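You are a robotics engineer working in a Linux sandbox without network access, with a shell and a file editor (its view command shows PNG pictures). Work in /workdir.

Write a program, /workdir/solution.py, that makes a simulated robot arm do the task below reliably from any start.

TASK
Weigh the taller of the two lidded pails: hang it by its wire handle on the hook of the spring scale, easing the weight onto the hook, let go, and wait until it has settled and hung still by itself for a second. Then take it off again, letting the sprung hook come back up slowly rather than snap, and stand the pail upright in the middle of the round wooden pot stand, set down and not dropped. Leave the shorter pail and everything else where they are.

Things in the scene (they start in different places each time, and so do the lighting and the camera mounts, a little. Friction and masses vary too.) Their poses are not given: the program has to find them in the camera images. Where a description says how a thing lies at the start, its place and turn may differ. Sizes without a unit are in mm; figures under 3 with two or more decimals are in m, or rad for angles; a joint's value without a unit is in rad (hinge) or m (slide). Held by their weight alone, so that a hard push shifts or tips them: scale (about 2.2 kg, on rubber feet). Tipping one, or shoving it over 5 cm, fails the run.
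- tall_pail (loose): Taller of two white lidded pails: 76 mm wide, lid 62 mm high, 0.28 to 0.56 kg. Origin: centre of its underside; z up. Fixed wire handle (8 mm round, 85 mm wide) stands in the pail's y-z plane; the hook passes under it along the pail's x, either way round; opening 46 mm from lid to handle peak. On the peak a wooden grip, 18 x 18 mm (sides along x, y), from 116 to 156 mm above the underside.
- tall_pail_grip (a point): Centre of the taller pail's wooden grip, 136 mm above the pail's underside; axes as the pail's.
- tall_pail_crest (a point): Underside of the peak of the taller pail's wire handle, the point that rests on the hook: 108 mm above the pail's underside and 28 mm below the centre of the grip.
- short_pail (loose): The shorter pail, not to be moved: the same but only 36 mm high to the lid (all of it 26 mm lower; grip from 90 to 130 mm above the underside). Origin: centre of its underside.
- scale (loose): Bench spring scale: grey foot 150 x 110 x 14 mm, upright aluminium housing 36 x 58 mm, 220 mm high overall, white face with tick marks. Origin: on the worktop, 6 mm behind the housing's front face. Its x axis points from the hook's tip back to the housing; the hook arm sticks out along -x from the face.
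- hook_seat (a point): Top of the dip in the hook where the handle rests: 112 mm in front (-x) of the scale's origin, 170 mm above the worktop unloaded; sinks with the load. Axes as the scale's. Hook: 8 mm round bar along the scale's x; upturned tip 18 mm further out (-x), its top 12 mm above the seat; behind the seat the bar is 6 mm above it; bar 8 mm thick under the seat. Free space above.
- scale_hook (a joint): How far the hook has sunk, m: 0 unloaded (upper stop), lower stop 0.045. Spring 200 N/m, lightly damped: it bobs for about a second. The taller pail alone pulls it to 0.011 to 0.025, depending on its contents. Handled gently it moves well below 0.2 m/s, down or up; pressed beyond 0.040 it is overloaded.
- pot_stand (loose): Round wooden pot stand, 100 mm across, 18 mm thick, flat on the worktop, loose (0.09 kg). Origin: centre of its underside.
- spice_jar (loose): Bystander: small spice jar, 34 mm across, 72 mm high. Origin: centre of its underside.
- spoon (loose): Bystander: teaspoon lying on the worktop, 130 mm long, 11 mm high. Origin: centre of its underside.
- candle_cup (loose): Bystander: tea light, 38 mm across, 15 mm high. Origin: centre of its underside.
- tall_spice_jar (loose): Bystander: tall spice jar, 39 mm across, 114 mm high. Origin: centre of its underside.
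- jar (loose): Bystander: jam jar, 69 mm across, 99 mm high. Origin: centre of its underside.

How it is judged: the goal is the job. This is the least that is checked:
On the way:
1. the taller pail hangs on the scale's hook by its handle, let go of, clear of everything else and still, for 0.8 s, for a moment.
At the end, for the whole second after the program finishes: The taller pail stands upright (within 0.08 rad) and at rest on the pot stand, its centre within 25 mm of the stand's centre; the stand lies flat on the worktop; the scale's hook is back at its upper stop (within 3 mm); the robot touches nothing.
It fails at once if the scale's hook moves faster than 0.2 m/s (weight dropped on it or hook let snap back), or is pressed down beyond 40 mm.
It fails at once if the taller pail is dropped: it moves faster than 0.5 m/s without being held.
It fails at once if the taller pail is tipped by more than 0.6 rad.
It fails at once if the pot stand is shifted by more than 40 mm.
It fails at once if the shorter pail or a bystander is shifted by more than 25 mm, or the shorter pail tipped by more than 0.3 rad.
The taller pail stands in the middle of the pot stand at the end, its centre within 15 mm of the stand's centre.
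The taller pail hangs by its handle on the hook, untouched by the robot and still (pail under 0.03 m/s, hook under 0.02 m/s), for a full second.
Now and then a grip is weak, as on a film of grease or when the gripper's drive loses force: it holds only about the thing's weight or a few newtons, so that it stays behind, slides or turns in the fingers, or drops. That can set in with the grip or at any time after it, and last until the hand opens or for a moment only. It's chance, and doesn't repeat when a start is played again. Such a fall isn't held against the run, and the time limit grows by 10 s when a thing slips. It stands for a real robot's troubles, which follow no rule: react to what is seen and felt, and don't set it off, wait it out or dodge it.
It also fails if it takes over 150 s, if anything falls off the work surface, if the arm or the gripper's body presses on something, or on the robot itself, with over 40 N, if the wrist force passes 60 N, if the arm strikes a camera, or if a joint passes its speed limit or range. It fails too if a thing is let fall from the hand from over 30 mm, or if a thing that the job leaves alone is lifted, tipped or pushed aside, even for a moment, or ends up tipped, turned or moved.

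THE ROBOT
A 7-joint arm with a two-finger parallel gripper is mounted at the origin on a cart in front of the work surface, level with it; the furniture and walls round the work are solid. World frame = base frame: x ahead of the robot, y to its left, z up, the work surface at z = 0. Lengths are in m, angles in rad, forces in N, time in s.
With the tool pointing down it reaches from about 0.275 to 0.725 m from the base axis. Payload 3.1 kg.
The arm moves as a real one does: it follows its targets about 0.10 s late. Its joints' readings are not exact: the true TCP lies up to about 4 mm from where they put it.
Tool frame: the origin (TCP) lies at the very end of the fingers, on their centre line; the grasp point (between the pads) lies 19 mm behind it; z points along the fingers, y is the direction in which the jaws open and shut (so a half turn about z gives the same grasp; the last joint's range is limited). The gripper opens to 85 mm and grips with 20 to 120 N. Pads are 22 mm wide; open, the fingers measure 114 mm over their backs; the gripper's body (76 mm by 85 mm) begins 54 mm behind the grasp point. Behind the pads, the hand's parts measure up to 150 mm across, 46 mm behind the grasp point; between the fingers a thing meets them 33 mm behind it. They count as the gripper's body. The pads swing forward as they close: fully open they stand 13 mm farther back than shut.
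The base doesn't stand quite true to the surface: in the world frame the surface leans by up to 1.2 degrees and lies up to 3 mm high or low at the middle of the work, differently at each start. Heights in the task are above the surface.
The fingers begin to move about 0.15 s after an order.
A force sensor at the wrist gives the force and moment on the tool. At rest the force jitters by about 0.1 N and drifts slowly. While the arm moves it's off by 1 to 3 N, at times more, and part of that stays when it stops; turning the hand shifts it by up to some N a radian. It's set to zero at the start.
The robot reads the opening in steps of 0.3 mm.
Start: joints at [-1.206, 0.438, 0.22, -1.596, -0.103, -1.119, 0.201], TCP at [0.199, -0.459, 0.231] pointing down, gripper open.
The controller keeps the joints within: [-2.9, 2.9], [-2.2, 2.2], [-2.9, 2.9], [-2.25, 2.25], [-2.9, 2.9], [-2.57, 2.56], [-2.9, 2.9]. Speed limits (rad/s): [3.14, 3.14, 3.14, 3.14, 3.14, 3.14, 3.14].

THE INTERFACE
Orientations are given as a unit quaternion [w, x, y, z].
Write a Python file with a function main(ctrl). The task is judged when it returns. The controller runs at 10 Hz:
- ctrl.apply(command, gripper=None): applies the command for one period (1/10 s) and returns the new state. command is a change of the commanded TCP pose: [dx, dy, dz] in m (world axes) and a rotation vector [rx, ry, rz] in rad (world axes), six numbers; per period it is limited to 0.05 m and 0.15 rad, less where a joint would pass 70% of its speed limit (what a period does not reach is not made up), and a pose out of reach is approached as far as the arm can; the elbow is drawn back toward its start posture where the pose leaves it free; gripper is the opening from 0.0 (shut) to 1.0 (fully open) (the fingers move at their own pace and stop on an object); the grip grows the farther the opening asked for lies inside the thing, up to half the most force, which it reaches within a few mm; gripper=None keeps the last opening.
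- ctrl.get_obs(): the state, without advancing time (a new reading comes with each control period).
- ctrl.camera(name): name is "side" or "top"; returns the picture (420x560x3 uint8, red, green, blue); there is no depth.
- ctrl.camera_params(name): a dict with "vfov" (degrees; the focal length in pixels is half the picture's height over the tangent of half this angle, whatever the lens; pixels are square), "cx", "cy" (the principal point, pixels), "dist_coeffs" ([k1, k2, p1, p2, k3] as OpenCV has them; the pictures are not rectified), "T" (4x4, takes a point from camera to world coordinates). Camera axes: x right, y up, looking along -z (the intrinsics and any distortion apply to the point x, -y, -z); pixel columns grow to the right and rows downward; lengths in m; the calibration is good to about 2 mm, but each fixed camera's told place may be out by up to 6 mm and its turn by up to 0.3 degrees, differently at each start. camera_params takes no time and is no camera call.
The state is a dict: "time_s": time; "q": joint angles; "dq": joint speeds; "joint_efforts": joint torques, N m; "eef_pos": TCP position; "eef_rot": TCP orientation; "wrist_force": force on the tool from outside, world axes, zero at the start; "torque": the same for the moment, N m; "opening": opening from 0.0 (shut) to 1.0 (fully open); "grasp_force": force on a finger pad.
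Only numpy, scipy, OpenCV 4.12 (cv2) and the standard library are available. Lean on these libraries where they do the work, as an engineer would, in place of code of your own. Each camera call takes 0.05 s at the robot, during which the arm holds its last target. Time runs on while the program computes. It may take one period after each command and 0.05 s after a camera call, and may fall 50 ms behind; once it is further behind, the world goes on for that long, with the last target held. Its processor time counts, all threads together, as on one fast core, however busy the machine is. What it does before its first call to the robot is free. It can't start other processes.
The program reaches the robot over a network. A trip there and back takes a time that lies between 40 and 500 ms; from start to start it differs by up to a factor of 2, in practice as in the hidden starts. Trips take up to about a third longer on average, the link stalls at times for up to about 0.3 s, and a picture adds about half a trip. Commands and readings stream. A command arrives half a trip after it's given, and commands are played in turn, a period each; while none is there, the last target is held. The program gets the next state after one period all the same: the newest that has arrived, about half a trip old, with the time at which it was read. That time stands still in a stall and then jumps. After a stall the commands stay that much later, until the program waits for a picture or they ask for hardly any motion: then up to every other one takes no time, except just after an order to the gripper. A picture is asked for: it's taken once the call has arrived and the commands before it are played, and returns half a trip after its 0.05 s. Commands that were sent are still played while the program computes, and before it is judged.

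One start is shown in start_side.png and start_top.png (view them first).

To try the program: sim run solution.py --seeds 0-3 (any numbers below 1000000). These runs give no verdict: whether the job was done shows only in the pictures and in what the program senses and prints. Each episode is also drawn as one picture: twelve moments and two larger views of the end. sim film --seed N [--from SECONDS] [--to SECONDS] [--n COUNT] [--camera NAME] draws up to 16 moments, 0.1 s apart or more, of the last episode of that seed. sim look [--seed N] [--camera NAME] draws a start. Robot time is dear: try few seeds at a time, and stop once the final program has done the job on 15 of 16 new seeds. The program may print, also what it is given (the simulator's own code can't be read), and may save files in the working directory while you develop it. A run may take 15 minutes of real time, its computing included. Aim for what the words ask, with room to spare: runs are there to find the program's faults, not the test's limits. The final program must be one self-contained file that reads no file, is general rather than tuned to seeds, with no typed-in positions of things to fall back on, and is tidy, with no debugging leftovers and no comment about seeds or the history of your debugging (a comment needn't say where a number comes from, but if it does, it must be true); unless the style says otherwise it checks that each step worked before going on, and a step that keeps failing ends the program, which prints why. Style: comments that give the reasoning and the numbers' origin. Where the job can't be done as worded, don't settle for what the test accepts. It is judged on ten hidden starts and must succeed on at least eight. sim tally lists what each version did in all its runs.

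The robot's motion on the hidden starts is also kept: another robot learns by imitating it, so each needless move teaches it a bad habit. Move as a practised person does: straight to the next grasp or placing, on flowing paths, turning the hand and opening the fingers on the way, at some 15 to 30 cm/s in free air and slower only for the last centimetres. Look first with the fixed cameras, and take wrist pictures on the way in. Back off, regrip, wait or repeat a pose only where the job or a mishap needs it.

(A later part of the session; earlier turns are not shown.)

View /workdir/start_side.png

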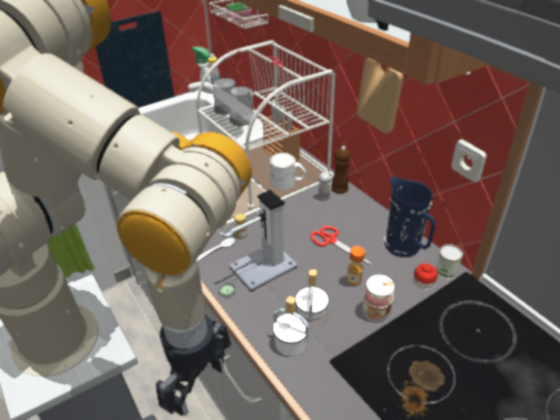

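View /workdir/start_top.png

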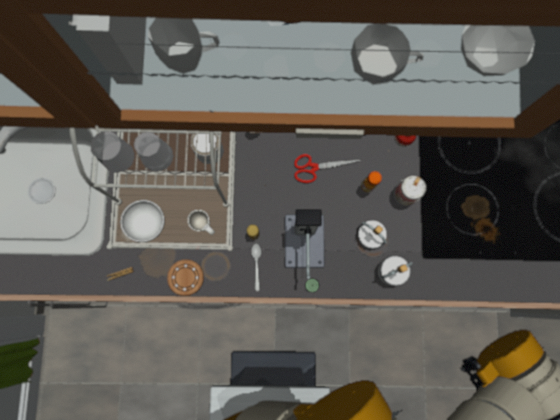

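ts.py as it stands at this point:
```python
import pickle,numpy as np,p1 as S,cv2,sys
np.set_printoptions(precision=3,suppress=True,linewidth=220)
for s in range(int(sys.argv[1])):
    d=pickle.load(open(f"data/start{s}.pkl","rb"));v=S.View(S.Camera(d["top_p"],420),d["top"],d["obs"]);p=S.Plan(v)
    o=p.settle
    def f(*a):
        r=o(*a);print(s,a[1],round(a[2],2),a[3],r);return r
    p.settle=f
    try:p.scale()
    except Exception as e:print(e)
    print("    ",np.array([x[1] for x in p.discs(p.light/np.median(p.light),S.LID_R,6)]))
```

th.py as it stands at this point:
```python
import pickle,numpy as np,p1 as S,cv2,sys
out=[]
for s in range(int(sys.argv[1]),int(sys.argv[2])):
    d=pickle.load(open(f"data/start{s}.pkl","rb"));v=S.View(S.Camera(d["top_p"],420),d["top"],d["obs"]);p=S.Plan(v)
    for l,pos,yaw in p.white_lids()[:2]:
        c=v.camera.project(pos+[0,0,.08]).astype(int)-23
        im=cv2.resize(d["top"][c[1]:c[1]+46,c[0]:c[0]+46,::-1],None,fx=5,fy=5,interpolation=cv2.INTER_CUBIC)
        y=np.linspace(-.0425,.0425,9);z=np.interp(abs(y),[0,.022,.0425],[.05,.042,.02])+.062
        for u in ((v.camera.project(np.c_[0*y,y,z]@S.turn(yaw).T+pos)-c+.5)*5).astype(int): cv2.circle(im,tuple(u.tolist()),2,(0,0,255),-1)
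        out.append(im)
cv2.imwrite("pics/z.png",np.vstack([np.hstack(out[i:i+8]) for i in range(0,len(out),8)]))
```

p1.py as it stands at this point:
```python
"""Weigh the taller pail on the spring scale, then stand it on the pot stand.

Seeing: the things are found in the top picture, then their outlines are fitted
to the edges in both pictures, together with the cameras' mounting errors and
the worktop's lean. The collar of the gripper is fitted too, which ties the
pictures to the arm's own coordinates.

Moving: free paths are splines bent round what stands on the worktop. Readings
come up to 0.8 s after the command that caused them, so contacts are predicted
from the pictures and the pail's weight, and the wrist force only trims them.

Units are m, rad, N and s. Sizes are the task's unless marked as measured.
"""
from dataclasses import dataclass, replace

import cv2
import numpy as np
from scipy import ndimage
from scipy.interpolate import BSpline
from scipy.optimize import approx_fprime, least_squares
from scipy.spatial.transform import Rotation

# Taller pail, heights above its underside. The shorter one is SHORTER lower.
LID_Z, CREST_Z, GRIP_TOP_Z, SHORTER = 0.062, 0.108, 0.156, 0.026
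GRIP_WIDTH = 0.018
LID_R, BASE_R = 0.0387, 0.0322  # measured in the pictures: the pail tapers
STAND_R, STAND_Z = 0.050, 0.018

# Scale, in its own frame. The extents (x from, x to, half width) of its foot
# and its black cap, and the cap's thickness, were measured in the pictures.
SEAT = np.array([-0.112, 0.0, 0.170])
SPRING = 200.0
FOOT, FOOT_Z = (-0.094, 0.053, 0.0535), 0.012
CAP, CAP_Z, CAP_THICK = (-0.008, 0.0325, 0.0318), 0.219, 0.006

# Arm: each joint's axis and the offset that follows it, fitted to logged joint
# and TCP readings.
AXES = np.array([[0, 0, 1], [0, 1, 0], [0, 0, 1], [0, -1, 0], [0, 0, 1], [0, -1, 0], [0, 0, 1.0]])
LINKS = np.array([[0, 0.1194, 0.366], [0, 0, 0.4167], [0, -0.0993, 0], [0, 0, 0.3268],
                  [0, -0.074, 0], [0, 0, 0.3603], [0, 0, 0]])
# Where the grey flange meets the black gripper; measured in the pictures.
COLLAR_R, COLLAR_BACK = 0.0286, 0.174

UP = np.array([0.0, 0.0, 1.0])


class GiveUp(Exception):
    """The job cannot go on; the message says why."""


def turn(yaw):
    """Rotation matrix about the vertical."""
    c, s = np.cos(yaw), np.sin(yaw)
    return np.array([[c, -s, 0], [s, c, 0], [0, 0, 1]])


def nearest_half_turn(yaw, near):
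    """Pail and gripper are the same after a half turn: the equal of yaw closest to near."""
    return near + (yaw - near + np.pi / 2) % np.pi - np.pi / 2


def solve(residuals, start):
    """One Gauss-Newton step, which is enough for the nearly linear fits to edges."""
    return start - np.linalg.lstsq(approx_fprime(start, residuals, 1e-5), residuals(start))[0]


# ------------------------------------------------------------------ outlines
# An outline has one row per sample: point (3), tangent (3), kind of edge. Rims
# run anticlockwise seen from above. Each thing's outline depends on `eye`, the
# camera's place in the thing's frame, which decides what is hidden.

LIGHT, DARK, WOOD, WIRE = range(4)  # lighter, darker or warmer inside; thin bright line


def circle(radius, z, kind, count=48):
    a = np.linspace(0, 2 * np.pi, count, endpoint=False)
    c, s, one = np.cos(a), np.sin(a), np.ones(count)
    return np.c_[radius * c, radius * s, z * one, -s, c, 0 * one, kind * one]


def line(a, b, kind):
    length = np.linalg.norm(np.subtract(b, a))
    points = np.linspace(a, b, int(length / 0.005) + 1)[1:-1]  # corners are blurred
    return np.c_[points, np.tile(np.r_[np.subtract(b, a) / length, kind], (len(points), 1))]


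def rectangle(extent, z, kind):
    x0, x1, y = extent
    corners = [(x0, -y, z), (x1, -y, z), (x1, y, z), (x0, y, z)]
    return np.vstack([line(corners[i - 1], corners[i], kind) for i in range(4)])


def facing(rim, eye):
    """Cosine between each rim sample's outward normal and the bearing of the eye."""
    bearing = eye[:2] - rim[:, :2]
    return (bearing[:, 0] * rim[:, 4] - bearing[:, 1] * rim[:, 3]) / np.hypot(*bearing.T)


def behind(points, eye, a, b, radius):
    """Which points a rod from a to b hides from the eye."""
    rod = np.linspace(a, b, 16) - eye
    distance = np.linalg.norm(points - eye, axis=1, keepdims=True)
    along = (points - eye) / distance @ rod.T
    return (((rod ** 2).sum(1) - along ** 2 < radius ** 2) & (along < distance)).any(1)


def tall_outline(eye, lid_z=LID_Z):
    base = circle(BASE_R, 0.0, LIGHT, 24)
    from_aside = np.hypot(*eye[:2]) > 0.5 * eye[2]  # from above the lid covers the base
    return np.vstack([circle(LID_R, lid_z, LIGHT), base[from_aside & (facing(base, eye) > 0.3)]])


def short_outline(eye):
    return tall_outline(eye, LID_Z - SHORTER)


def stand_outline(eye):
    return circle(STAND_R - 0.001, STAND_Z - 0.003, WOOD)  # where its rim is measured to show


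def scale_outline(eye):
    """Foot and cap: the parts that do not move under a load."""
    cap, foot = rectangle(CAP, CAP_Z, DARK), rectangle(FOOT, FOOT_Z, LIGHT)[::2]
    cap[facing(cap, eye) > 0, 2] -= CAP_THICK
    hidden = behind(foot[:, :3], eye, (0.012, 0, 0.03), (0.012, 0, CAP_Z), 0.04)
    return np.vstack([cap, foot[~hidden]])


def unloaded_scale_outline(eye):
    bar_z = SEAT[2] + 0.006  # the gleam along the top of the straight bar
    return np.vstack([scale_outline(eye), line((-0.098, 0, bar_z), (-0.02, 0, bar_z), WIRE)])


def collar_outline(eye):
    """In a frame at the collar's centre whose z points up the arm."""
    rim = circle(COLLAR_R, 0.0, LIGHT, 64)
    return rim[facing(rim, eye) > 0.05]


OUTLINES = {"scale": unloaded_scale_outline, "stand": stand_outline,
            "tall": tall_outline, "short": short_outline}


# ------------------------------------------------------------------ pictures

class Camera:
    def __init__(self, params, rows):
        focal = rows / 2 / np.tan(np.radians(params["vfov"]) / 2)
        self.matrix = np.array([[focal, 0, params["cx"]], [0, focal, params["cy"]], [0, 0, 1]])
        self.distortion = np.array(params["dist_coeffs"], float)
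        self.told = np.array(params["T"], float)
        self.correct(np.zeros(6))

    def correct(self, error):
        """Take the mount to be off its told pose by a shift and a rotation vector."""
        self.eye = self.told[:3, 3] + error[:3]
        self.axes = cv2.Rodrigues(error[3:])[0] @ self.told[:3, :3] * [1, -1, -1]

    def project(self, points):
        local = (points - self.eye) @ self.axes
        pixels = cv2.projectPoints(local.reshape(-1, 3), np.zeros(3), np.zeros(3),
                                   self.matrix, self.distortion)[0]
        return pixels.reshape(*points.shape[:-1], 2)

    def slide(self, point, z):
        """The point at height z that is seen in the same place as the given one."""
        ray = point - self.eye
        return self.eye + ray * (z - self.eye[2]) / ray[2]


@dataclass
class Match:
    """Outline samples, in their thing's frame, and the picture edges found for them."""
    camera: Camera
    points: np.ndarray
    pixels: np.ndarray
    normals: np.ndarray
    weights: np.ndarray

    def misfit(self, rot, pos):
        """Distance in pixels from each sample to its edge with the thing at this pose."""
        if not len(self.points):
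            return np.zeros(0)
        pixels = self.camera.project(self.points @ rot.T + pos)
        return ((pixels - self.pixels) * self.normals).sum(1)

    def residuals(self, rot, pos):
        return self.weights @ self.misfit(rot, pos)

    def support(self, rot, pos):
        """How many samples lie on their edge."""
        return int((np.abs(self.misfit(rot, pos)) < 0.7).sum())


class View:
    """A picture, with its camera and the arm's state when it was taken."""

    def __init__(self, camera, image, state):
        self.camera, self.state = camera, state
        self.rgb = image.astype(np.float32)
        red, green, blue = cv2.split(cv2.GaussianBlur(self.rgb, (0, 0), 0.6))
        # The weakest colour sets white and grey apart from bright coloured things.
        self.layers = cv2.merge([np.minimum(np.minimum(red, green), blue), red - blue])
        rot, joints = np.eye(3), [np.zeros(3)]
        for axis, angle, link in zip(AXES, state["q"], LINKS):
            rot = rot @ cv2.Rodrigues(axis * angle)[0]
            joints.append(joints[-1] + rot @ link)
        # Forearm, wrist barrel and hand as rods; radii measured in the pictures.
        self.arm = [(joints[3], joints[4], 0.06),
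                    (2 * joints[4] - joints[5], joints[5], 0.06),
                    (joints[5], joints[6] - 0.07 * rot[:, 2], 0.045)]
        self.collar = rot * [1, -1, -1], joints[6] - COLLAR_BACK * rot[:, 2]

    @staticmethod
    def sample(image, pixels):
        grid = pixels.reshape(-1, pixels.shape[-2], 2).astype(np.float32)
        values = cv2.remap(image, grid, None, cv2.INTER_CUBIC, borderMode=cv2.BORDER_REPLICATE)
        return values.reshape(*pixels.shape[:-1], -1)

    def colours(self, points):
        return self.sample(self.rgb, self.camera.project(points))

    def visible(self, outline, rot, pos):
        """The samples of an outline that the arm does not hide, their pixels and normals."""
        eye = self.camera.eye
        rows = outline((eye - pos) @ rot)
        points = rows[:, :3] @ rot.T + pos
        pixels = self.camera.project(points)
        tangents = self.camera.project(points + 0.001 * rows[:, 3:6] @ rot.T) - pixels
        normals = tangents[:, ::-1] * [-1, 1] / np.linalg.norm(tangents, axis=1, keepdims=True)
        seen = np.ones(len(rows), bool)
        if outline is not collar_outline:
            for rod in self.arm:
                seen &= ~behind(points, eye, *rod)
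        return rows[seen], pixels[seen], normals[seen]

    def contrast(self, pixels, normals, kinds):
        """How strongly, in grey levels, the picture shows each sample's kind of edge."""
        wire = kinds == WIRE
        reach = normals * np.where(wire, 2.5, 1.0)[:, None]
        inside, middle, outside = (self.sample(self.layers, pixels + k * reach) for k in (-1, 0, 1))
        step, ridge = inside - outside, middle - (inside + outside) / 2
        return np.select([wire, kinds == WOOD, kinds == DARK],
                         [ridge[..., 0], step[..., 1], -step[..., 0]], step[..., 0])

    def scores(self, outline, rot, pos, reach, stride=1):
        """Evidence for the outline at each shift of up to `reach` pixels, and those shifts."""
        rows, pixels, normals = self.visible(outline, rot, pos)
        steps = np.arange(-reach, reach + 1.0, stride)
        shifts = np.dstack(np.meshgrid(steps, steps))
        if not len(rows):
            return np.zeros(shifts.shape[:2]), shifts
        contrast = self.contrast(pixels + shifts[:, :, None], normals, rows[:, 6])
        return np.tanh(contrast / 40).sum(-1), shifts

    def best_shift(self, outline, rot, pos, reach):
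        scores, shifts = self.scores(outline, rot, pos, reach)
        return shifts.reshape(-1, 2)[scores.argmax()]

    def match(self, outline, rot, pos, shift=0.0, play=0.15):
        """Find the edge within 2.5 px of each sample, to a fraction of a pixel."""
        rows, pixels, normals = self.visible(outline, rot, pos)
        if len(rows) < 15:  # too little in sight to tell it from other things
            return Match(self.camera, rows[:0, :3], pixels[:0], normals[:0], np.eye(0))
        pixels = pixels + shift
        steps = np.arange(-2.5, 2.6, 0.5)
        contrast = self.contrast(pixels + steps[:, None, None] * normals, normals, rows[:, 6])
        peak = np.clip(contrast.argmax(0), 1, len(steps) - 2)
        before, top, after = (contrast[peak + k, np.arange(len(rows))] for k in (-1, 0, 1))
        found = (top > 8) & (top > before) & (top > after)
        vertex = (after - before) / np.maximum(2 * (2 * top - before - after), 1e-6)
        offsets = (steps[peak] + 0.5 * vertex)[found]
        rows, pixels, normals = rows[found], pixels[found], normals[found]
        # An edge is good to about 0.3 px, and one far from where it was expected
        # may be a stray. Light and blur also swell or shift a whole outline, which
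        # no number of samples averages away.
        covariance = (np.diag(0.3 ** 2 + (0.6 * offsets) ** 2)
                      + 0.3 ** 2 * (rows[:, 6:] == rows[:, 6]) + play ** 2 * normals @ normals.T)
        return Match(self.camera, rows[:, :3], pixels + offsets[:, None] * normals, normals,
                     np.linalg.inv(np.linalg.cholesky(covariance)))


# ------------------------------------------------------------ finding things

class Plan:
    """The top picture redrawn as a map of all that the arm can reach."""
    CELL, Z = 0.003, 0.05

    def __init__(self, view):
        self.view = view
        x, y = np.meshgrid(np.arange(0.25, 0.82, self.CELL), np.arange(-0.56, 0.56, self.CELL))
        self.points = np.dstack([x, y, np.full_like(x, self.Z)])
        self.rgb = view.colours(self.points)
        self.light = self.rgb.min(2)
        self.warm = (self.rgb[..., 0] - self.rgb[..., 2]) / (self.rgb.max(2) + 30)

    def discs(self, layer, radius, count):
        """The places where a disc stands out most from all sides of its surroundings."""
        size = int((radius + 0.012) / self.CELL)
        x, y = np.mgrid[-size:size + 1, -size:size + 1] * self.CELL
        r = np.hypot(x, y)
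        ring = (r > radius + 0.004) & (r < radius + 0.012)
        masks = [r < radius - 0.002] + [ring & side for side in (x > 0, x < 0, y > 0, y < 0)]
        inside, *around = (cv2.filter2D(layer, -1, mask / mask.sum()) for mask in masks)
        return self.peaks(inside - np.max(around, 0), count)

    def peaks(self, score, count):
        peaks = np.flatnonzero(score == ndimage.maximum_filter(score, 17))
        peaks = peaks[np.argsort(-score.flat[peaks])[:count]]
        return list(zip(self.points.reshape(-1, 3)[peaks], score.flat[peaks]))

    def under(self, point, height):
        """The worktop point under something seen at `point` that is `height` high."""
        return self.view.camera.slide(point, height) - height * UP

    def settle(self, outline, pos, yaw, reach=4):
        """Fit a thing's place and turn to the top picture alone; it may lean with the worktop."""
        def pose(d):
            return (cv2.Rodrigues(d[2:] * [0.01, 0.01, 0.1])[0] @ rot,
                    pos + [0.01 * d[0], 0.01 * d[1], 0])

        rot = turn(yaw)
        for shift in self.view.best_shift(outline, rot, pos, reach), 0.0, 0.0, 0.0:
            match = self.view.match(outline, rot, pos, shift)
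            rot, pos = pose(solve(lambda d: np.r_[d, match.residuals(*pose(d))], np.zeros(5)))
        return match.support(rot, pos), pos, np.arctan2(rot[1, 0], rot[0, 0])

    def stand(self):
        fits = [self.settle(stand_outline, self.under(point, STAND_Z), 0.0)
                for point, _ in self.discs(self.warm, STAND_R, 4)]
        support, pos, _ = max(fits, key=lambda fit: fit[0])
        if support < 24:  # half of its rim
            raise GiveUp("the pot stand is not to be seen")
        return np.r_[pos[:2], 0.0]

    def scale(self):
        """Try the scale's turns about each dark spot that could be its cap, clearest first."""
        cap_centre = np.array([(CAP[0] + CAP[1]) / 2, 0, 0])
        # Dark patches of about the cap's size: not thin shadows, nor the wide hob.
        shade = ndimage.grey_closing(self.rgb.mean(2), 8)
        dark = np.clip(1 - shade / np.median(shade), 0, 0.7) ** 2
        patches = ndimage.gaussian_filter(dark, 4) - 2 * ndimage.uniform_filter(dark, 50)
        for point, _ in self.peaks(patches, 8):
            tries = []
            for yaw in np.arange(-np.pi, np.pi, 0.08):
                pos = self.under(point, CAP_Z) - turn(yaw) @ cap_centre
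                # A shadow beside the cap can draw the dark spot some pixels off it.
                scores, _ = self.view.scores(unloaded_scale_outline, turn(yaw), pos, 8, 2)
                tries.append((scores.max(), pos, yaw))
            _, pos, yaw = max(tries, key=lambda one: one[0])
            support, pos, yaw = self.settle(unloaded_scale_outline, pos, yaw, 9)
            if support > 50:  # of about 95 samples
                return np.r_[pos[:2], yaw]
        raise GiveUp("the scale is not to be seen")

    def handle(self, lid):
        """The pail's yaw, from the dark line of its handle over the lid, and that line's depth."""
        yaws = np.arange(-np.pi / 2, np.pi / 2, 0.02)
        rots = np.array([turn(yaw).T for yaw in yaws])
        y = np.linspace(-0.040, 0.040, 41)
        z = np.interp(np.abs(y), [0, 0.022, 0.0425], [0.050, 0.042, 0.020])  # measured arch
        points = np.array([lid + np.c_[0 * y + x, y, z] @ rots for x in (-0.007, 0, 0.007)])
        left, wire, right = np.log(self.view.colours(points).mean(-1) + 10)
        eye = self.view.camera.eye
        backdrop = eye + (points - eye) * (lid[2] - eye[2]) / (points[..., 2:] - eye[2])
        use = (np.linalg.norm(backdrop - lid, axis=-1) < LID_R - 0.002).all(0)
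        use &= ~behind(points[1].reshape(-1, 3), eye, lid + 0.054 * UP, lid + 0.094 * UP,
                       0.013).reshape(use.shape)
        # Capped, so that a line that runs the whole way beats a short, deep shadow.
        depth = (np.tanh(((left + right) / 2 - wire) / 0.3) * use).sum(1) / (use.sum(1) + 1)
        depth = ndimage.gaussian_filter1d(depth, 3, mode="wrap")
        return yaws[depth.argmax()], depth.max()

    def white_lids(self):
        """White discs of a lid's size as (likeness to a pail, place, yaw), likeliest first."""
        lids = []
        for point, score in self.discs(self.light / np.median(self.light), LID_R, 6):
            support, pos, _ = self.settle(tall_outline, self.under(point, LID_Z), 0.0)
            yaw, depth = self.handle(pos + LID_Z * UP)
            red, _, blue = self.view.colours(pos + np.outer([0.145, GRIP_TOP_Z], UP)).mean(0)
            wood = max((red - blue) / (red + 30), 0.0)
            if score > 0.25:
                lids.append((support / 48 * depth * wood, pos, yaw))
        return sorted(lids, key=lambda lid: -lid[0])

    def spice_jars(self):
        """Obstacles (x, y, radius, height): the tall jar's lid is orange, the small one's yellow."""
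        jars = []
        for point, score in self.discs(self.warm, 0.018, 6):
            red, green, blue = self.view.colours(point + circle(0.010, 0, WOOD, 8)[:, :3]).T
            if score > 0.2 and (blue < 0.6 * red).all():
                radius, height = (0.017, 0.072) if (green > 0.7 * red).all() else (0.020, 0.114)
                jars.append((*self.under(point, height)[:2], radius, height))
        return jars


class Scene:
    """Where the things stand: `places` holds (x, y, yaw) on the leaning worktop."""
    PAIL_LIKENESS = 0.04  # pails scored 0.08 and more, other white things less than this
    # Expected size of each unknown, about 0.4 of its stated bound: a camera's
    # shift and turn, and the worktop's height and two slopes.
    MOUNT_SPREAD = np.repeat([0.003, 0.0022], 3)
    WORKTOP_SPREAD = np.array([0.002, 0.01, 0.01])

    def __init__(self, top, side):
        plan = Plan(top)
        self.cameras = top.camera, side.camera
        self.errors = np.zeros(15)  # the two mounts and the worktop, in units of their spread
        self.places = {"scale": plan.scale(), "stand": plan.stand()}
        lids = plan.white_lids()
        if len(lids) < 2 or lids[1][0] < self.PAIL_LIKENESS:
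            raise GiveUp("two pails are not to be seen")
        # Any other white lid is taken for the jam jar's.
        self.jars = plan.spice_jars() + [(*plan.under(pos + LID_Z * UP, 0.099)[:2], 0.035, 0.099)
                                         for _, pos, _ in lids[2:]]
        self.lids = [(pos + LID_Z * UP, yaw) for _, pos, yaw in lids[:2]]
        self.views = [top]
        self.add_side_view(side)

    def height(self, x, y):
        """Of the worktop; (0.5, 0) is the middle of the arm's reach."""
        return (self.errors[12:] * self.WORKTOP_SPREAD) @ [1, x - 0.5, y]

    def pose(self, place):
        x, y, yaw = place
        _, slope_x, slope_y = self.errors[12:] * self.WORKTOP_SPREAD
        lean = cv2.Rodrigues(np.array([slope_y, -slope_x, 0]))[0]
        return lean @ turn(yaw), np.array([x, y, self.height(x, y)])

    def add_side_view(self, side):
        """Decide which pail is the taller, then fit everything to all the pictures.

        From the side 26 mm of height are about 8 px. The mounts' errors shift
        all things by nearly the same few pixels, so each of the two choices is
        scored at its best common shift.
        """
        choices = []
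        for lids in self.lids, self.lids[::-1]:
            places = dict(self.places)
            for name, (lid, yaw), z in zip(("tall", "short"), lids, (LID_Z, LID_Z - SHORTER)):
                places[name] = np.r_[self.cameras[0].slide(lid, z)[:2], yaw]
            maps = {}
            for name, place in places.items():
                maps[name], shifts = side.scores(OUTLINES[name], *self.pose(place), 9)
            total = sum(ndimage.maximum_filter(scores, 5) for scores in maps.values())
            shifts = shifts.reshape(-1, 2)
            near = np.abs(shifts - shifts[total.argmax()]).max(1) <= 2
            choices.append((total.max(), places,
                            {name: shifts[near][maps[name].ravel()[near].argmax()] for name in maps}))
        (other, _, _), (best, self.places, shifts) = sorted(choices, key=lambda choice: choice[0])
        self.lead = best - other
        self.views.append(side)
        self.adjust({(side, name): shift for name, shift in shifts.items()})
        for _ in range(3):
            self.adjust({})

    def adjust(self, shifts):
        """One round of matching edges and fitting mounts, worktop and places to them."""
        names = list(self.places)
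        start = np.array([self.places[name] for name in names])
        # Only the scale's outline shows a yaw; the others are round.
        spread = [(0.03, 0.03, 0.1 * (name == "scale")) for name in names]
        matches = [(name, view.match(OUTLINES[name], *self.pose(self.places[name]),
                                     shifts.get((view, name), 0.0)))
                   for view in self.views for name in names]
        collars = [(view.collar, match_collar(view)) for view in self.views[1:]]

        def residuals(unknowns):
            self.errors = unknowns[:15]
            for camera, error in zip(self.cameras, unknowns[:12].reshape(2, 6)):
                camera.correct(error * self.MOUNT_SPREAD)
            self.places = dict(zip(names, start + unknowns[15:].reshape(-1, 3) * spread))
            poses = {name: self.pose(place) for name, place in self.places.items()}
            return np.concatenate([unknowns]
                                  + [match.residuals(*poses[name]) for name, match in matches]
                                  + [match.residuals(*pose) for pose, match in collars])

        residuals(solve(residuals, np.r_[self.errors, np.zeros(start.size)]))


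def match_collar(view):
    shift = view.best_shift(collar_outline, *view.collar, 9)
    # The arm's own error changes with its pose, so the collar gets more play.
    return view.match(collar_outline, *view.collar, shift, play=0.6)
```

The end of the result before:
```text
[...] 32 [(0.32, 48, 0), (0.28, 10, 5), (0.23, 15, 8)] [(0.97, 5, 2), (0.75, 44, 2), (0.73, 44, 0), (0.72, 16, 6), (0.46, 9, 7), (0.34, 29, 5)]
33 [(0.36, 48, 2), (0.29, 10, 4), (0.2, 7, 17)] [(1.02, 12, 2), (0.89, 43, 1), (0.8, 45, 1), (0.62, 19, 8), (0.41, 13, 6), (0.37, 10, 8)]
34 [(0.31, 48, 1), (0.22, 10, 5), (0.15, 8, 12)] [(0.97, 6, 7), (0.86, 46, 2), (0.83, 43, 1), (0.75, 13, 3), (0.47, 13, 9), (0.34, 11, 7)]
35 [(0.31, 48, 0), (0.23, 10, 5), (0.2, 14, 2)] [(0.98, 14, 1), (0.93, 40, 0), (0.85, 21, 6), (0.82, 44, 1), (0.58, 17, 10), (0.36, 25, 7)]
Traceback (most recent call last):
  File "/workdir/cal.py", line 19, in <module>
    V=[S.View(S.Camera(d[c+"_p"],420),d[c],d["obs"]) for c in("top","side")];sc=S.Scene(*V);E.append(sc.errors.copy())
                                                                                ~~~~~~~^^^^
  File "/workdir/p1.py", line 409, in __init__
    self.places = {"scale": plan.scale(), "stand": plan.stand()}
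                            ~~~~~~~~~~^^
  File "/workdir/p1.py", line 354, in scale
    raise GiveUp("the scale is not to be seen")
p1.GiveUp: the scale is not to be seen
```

```bash
cd /workdir; export OMP_NUM_THREADS=1; python3 ts.py 36 | grep -E "^(31|15|3|5) "; python3 - <<'E'
import pickle,numpy as np,p1 as S,cv2
from scipy import ndimage
o=[]
for s in (31,15,3):
    d=pickle.load(open(f"data/start{s}.pkl","rb"));v=S.View(S.Camera(d["top_p"],420),d["top"],d["obs"]);p=S.Plan(v)
    shade = ndimage.grey_closing(p.rgb.mean(2), 8)
    dark = np.clip(1 - shade / np.median(shade), 0, 0.7) ** 2
    pa = ndimage.gaussian_filter(dark, 4) - 2 * ndimage.uniform_filter(dark, 50)
    g=lambda a:np.dstack([a]*3);print(np.median(shade))
    o.append(np.vstack([p.rgb[...,::-1],g(dark*500),g(128+pa*400)]).transpose(1,0,2)[::-1,::-1])
cv2.imwrite("pics/z.png",cv2.resize(np.vstack(o).clip(0,255).astype(np.uint8),None,fx=1.7,fy=1.7))
E
```

View /workdir/pics/z.png

```text
3 [ 0.275 -0.497  0.   ] -3.14 9 (11, array([ 0.291, -0.481,  0.   ]), np.float64(-3.135627005189601))
3 [ 0.556 -0.126  0.   ] -0.18 9 (84, array([ 0.558, -0.127,  0.   ]), np.float64(-0.21702555285338426))
5 [ 0.254 -0.478  0.   ] -0.66 9 (1, array([ 0.235, -0.499,  0.   ]), np.float64(-0.7342369983867286))
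5 [ 0.545 -0.084  0.   ] -0.5 9 (85, array([ 0.545, -0.088,  0.   ]), np.float64(-0.4785248441052177))
15 [ 0.292 -0.497  0.   ] -3.06 9 (9, array([ 0.29 , -0.498,  0.   ]), np.float64(-3.138368158336565))
15 [ 0.757 -0.219  0.   ] -1.3 9 (27, array([ 0.727, -0.221,  0.   ]), np.float64(-1.4076569210633822))
15 [ 0.573 -0.092  0.   ] -0.42 9 (78, array([ 0.571, -0.096,  0.   ]), np.float64(-0.4316694054816231))
31 [ 0.646 -0.212  0.   ] 1.34 9 (15, array([ 0.662, -0.226,  0.   ]), np.float64(1.3708162405826565))
31 [ 0.603 -0.291  0.   ] -0.1 9 (20, array([ 0.598, -0.313,  0.   ]), np.float64(-0.11836115472821503))
31 [ 0.285 -0.486  0.   ] -0.82 9 (4, array([ 0.304, -0.508,  0.   ]), np.float64(-0.8491225070734744))
31 [ 0.648 -0.08   0.   ] 3.1 9 (44, array([ 0.622, -0.092,  0.   ]), np.float64(3.1197126494442005))
31 [ 0.501 -0.365  0.   ] -1.7 9 (17, array([ 0.518, -0.366,  0.   ]), np.float64(-1.6883823812795034))
31 [0.704 0.372 0.   ] 1.58 9 (37, array([0.694, 0.347, 0.   ]), np.float64(1.5775745839360737))
31 [0.724 0.295 0.   ] -3.14 9 (34, array([0.722, 0.309, 0.   ]), np.float64(3.1369744098703394))
31 [ 0.484 -0.223  0.   ] 1.66 9 (18, array([ 0.495, -0.235,  0.   ]), np.float64(1.664415818096835))
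102.47378
103.46592
98.011116
```

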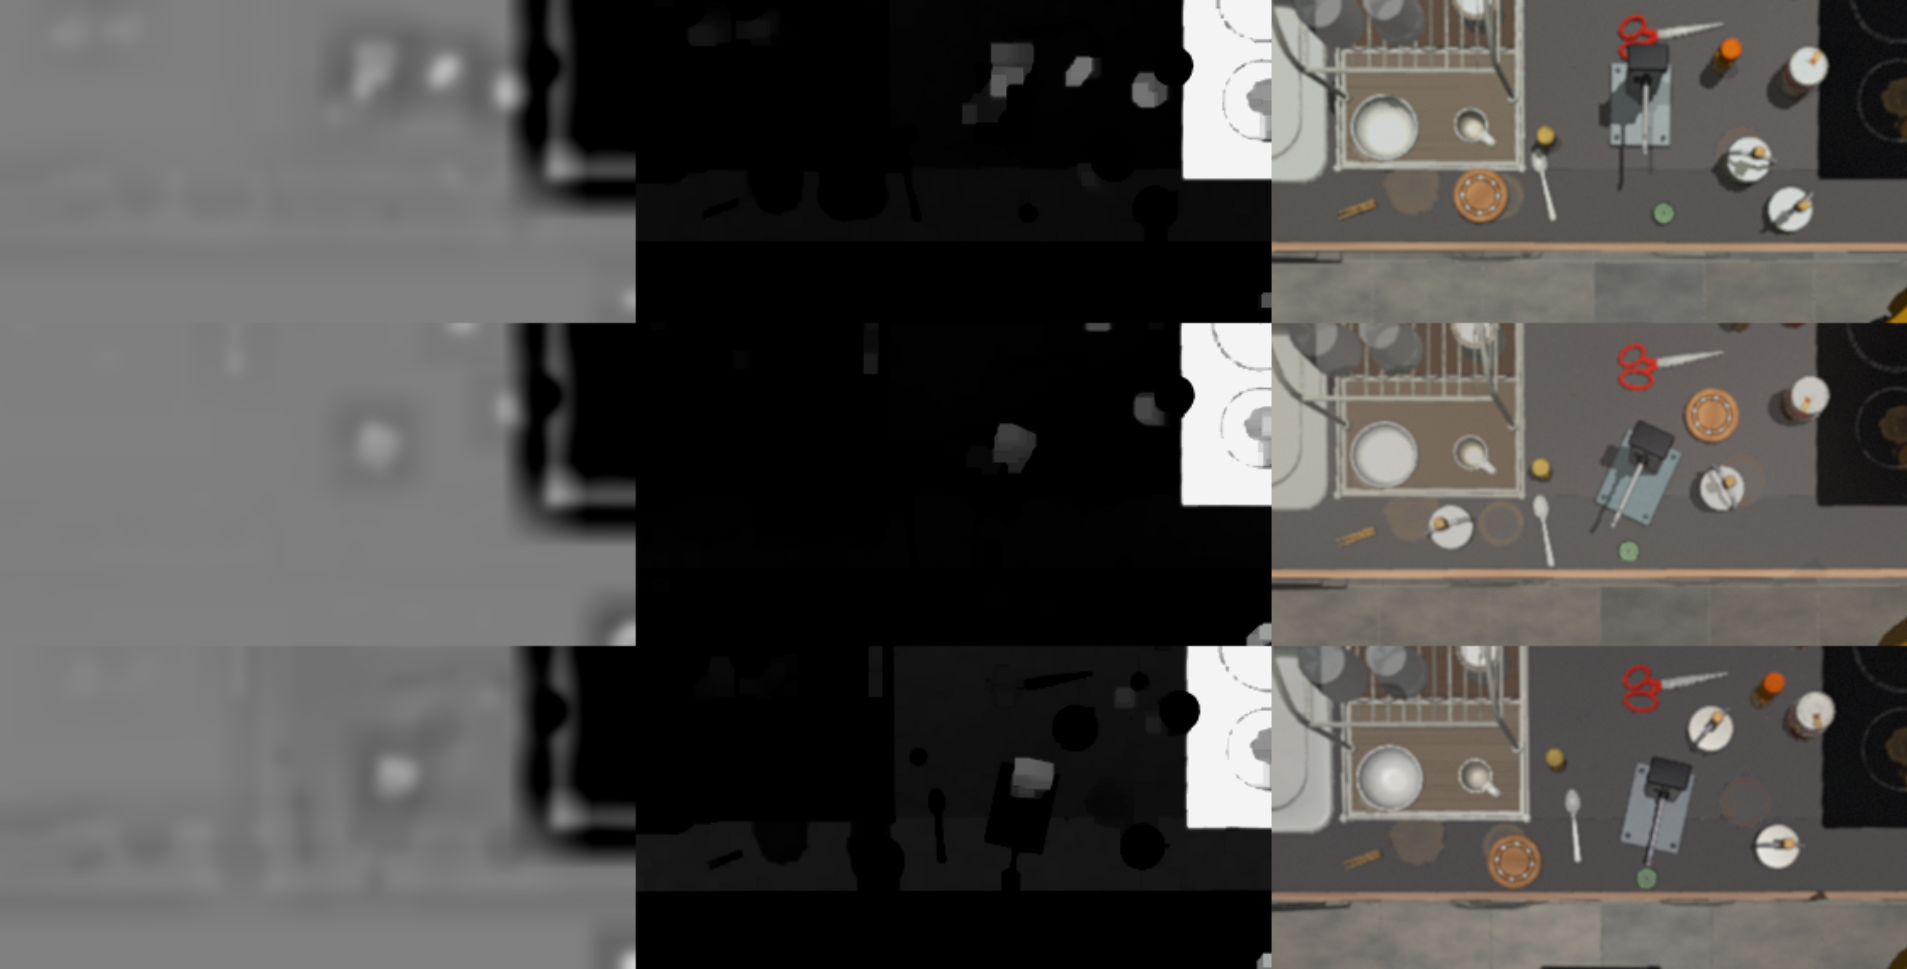

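```bash
cd /workdir; python3 - <<'E'
s=open("p1.py").read()
a=s.index('        """Try the scale\'s turns'); b=s.index("    def handle(self")
s=s[:a]+'''        """Look everywhere for the rectangle of its foot, then try the whole outline there."""
        slopes = [ndimage.gaussian_filter(self.light, 1.2, order) for order in ((0, 1), (1, 0))]
        slopes = slopes / (np.hypot(*slopes) + 3)  # a faint edge counts nearly as a strong one
        foot = rectangle(FOOT, 0.0, LIGHT)
        centre = foot[:, :3].mean(0)
        yaws = np.arange(0, np.pi, 0.08)
        scores = []
        for yaw in yaws:
            x, y, _ = np.rint((foot[:, :3] - centre) @ turn(yaw).T / self.CELL).astype(int).T
            kernels = np.zeros((2, 63, 63), np.float32)
            kernels[:, y + 31, x + 31] = (foot[:, 3:6] @ turn(yaw + np.pi / 2).T).T[:2]
            scores.append(sum(cv2.filter2D(slope, -1, k) for slope, k in zip(slopes, kernels)))
        scores = np.array(scores)
        fits = []
        for cell in self.peaks(scores.max(0), 5):
            for yaw in yaws[scores[:, *cell].argmax()] - np.array([0, np.pi]):
                pos = self.under(self.points[cell], FOOT_Z) - turn(yaw) @ centre
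                fits.append(self.settle(unloaded_scale_outline, pos, yaw))
        support, pos, yaw = max(fits, key=lambda fit: fit[0])
        if support < 48:  # half of its outline
            raise GiveUp("the scale is not to be seen")
        return np.r_[pos[:2], yaw]

'''.replace("scores[:, *cell]","scores[:, cell[0], cell[1]]")+s[b:]
a=s.index("        return self.peaks(inside"); b=s.index("    def under(")
s=s[:a]+'''        score = inside - np.max(around, 0)
        return [(self.points[cell], score[cell]) for cell in self.peaks(score, count)]

    @staticmethod
    def peaks(score, count):
        cells = zip(*np.nonzero(score == ndimage.maximum_filter(score, 17)))
        return sorted(cells, key=lambda cell: -score[cell])[:count]

'''+s[b:]
s=s.replace("pos, yaw, reach=4):","pos, yaw):").replace("best_shift(outline, rot, pos, reach), 0.0","best_shift(outline, rot, pos, 4), 0.0").replace("STAND_R, 4)","STAND_R, 6)").replace("0.003, 0.05","0.003, FOOT_Z")
open("p1.py","w").write(s)
E
export OMP_NUM_THREADS=1; python3 - <<'E'
import pickle,numpy as np,p1 as S,cv2,sys
for s in range(36):
    d=pickle.load(open(f"data/start{s}.pkl","rb"));v=S.View(S.Camera(d["top_p"],420),d["top"],d["obs"]);p=S.Plan(v)
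    o=p.settle;L=[]
    def f(*a):
        r=o(*a);L.append(r[0]);return r
    p.settle=f
    try:p.scale()
    except Exception as e:print(e)
    p.settle=o
    print(s,L,[round(float(l[0]),3) for l in p.white_lids()[:3]],[j[3] for j in p.spice_jars()])
E
python3 cal.py 36; python3 tv.py 24 36 | grep cpu; python3 th.py 12 36
```

View /workdir/pics/z.png

```text
0 [47, 87, 26, 38, 22, 13, 39, 29, 38, 29] [0.197, 0.131, 0.006] [0.114, 0.072]
1 [29, 35, 27, 15, 85, 36, 17, 16, 33, 33] [0.279, 0.231, 0.008] [0.114, 0.072]
2 [35, 86, 30, 37, 18, 20, 37, 37, 23, 22] [0.299, 0.294, 0.005] [0.114, 0.072]
3 [41, 83, 31, 38, 20, 2, 37, 37, 35, 32] [0.271, 0.218, 0.01] [0.114, 0.072, 0.114]
4 [84, 41, 29, 33, 27, 16, 40, 39, 30, 13] [0.197, 0.142, 0.006] [0.114, 0.072]
5 [29, 38, 43, 85, 23, 24, 32, 30, 41, 37] [0.253, 0.218, 0.007] [0.114, 0.072, 0.114]
6 [88, 45, 15, 34, 32, 13, 37, 34, 38, 29] [0.124, 0.102, 0.004] [0.114, 0.072]
7 [48, 83, 31, 39, 20, 12, 36, 26, 37, 23] [0.252, 0.199, 0.01] [0.114, 0.072]
8 [30, 38, 39, 28, 43, 49, 37, 37, 45, 35] [0.2, 0.139, 0.028] [0.114, 0.072]
9 [77, 40, 29, 35, 39, 34, 34, 15, 38, 27] [0.253, 0.24, 0.006] [0.114, 0.072, 0.114, 0.114]
10 [29, 40, 47, 88, 29, 14, 37, 34, 34, 29] [0.312, 0.285, 0.031] [0.114, 0.072]
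11 [41, 87, 29, 21, 41, 28, 35, 38, 45, 38] [0.335, 0.266, 0.014] [0.114, 0.072]
12 [38, 76, 29, 36, 29, 13, 34, 41, 42, 42] [0.246, 0.178, 0.014] [0.114, 0.114, 0.072]
13 [32, 37, 84, 42, 32, 20, 37, 29, 40, 36] [0.246, 0.236, 0.006] [0.114, 0.072]
14 [28, 32, 74, 37, 36, 34, 41, 37, 30, 30] [0.308, 0.208, 0.039] [0.114, 0.072, 0.114]
15 [28, 28, 32, 78, 42, 47, 38, 19, 27, 35] [0.184, 0.163, 0.003] [0.072]
16 [30, 36, 88, 42, 20, 20, 43, 31, 41, 31] [0.228, 0.144, 0.013] [0.114, 0.072]
17 [86, 53, 29, 36, 34, 13, 36, 21, 28, 16] [0.306, 0.241, 0.005] [0.114, 0.072]
18 [29, 37, 24, 37, 85, 36, 36, 37, 40, 36] [0.298, 0.185, 0.004] [0.114, 0.072]
19 [29, 39, 37, 84, 23, 20, 37, 32, 39, 35] [0.234, 0.149, 0.009] [0.114, 0.072]
20 [83, 37, 29, 36, 37, 29, 31, 33, 29, 34] [0.287, 0.283, 0.022] [0.114, 0.072]
21 [31, 35, 41, 84, 21, 13, 30, 39, 39, 40] [0.326, 0.289, 0.005] [0.114, 0.072]
22 [30, 34, 39, 85, 21, 2, 39, 40, 29, 26] [0.188, 0.128, 0.004] [0.114, 0.072]
the scale is not to be seen
23 [31, 38, 17, 16, 37, 23, 42, 37, 42, 45] [0.364, 0.256, 0.015] [0.114, 0.072]
24 [19, 35, 45, 86, 32, 14, 31, 49, 39, 28] [0.146, 0.135, 0.015] [0.114, 0.072, 0.114]
25 [46, 87, 32, 35, 32, 5, 37, 43, 20, 16] [0.29, 0.263, 0.011] [0.114, 0.072]
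26 [27, 36, 37, 72, 17, 16, 31, 40, 39, 26] [0.284, 0.212, 0.017] [0.114, 0.072, 0.072]
27 [26, 34, 34, 87, 28, 21, 38, 35, 43, 35] [0.24, 0.142, 0.009] [0.114, 0.072]
28 [31, 38, 42, 20, 85, 36, 39, 35, 19, 21] [0.233, 0.225, 0.017] [0.114, 0.072, 0.114]
29 [30, 36, 34, 86, 39, 42, 25, 14, 36, 36] [0.239, 0.091, 0.004] [0.114, 0.072]
30 [32, 32, 83, 29, 31, 27, 41, 37, 31, 35] [0.355, 0.142, 0.007] [0.114, 0.072]
31 [26, 34, 33, 35, 61, 42, 39, 18, 32, 16] [0.315, 0.214, 0.002] [0.114, 0.072, 0.114, 0.114]
32 [43, 88, 27, 37, 18, 18, 33, 34, 37, 40] [0.118, 0.116, 0.008] [0.114, 0.072, 0.114]
33 [37, 86, 28, 34, 26, 31, 39, 36, 32, 41] [0.284, 0.25, 0.004] [0.114, 0.072]
34 [30, 37, 42, 84, 4, 6, 39, 31, 40, 31] [0.254, 0.24, 0.003] [0.114, 0.072]
35 [30, 36, 46, 86, 34, 12, 38, 29, 38, 38] [0.247, 0.144, 0.007] [0.114, 0.072]
24 cpu 0.72 lead 39.7 {'scale': array([ 0.607, -0.083, -0.086]), 'stand': array([ 0.552, -0.298,  0.   ]), 'tall': array([ 0.454,  0.195, -0.091]), 'short': array([ 0.436, -0.25 , -0.311])} 
25 cpu 0.69 lead 53.0 {'scale': array([ 0.617, -0.022, -0.058]), 'stand': array([0.434, 0.215, 0.   ]), 'tall': array([ 0.55 , -0.214, -1.571]), 'short': array([ 0.443, -0.389,  0.409])} 
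26 cpu 0.61 lead 36.6 {'scale': array([ 0.558, -0.085, -0.047]), 'stand': array([ 0.474, -0.329,  0.   ]), 'tall': array([ 0.583, -0.254, -0.831]), 'short': array([0.455, 0.29 , 0.069])} 
27 cpu 0.59 lead 28.0 {'scale': array([ 0.565, -0.182, -0.618]), 'stand': array([ 0.437, -0.257,  0.   ]), 'tall': array([ 0.488,  0.285, -0.491]), 'short': array([ 0.642, -0.306, -0.131])} 
28 cpu 0.59 lead 67.1 {'scale': array([ 0.646, -0.086,  0.024]), 'stand': array([0.437, 0.234, 0.   ]), 'tall': array([ 0.581, -0.217, -0.711]), 'short': array([ 0.449, -0.307,  0.609])} 
29 cpu 0.61 lead 35.9 {'scale': array([ 0.615, -0.075, -0.368]), 'stand': array([ 0.428, -0.33 ,  0.   ]), 'tall': array([ 0.612, -0.215, -1.251]), 'short': array([0.439, 0.197, 0.289])} 
30 cpu 0.59 lead 32.8 {'scale': array([ 0.574, -0.14 ,  0.257]), 'stand': array([ 0.586, -0.282,  0.   ]), 'tall': array([ 0.477,  0.291, -0.491]), 'short': array([ 0.434, -0.299,  0.129])} 
31 cpu 0.61 lead 46.9 {'scale': array([ 0.66 , -0.094, -0.015]), 'stand': array([0.475, 0.196, 0.   ]), 'tall': array([ 0.535, -0.282, -0.171]), 'short': array([ 0.449, -0.361,  0.749])} 
32 cpu 0.61 lead 62.1 {'scale': array([ 0.567, -0.058, -0.322]), 'stand': array([0.474, 0.313, 0.   ]), 'tall': array([ 0.516, -0.218, -0.771]), 'short': array([ 0.643, -0.273,  0.249])} 
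33 cpu 0.64 lead 59.7 {'scale': array([ 0.588, -0.141, -0.091]), 'stand': array([0.455, 0.119, 0.   ]), 'tall': array([ 0.585, -0.266,  1.149]), 'short': array([ 0.437, -0.341, -0.351])} 
34 cpu 0.71 lead 26.7 {'scale': array([ 0.534, -0.03 , -0.148]), 'stand': array([ 0.629, -0.214,  0.   ]), 'tall': array([ 0.544, -0.296,  1.429]), 'short': array([0.446, 0.31 , 0.209])} 
35 cpu 0.67 lead 33.5 {'scale': array([ 0.578, -0.082, -0.162]), 'stand': array([ 0.489, -0.319,  0.   ]), 'tall': array([ 0.438,  0.278, -0.491]), 'short': array([ 0.461, -0.206, -0.631])} 
Traceback (most recent call last):
  File "/workdir/cal.py", line 19, in <module>
    V=[S.View(S.Camera(d[c+"_p"],420),d[c],d["obs"]) for c in("top","side")];sc=S.Scene(*V);E.append(sc.errors.copy())
                                                                                ~~~~~~~^^^^
  File "/workdir/p1.py", line 414, in __init__
    self.places = {"scale": plan.scale(), "stand": plan.stand()}
                            ~~~~~~~~~~^^
  File "/workdir/p1.py", line 358, in scale
    raise GiveUp("the scale is not to be seen")
p1.GiveUp: the scale is not to be seen
```

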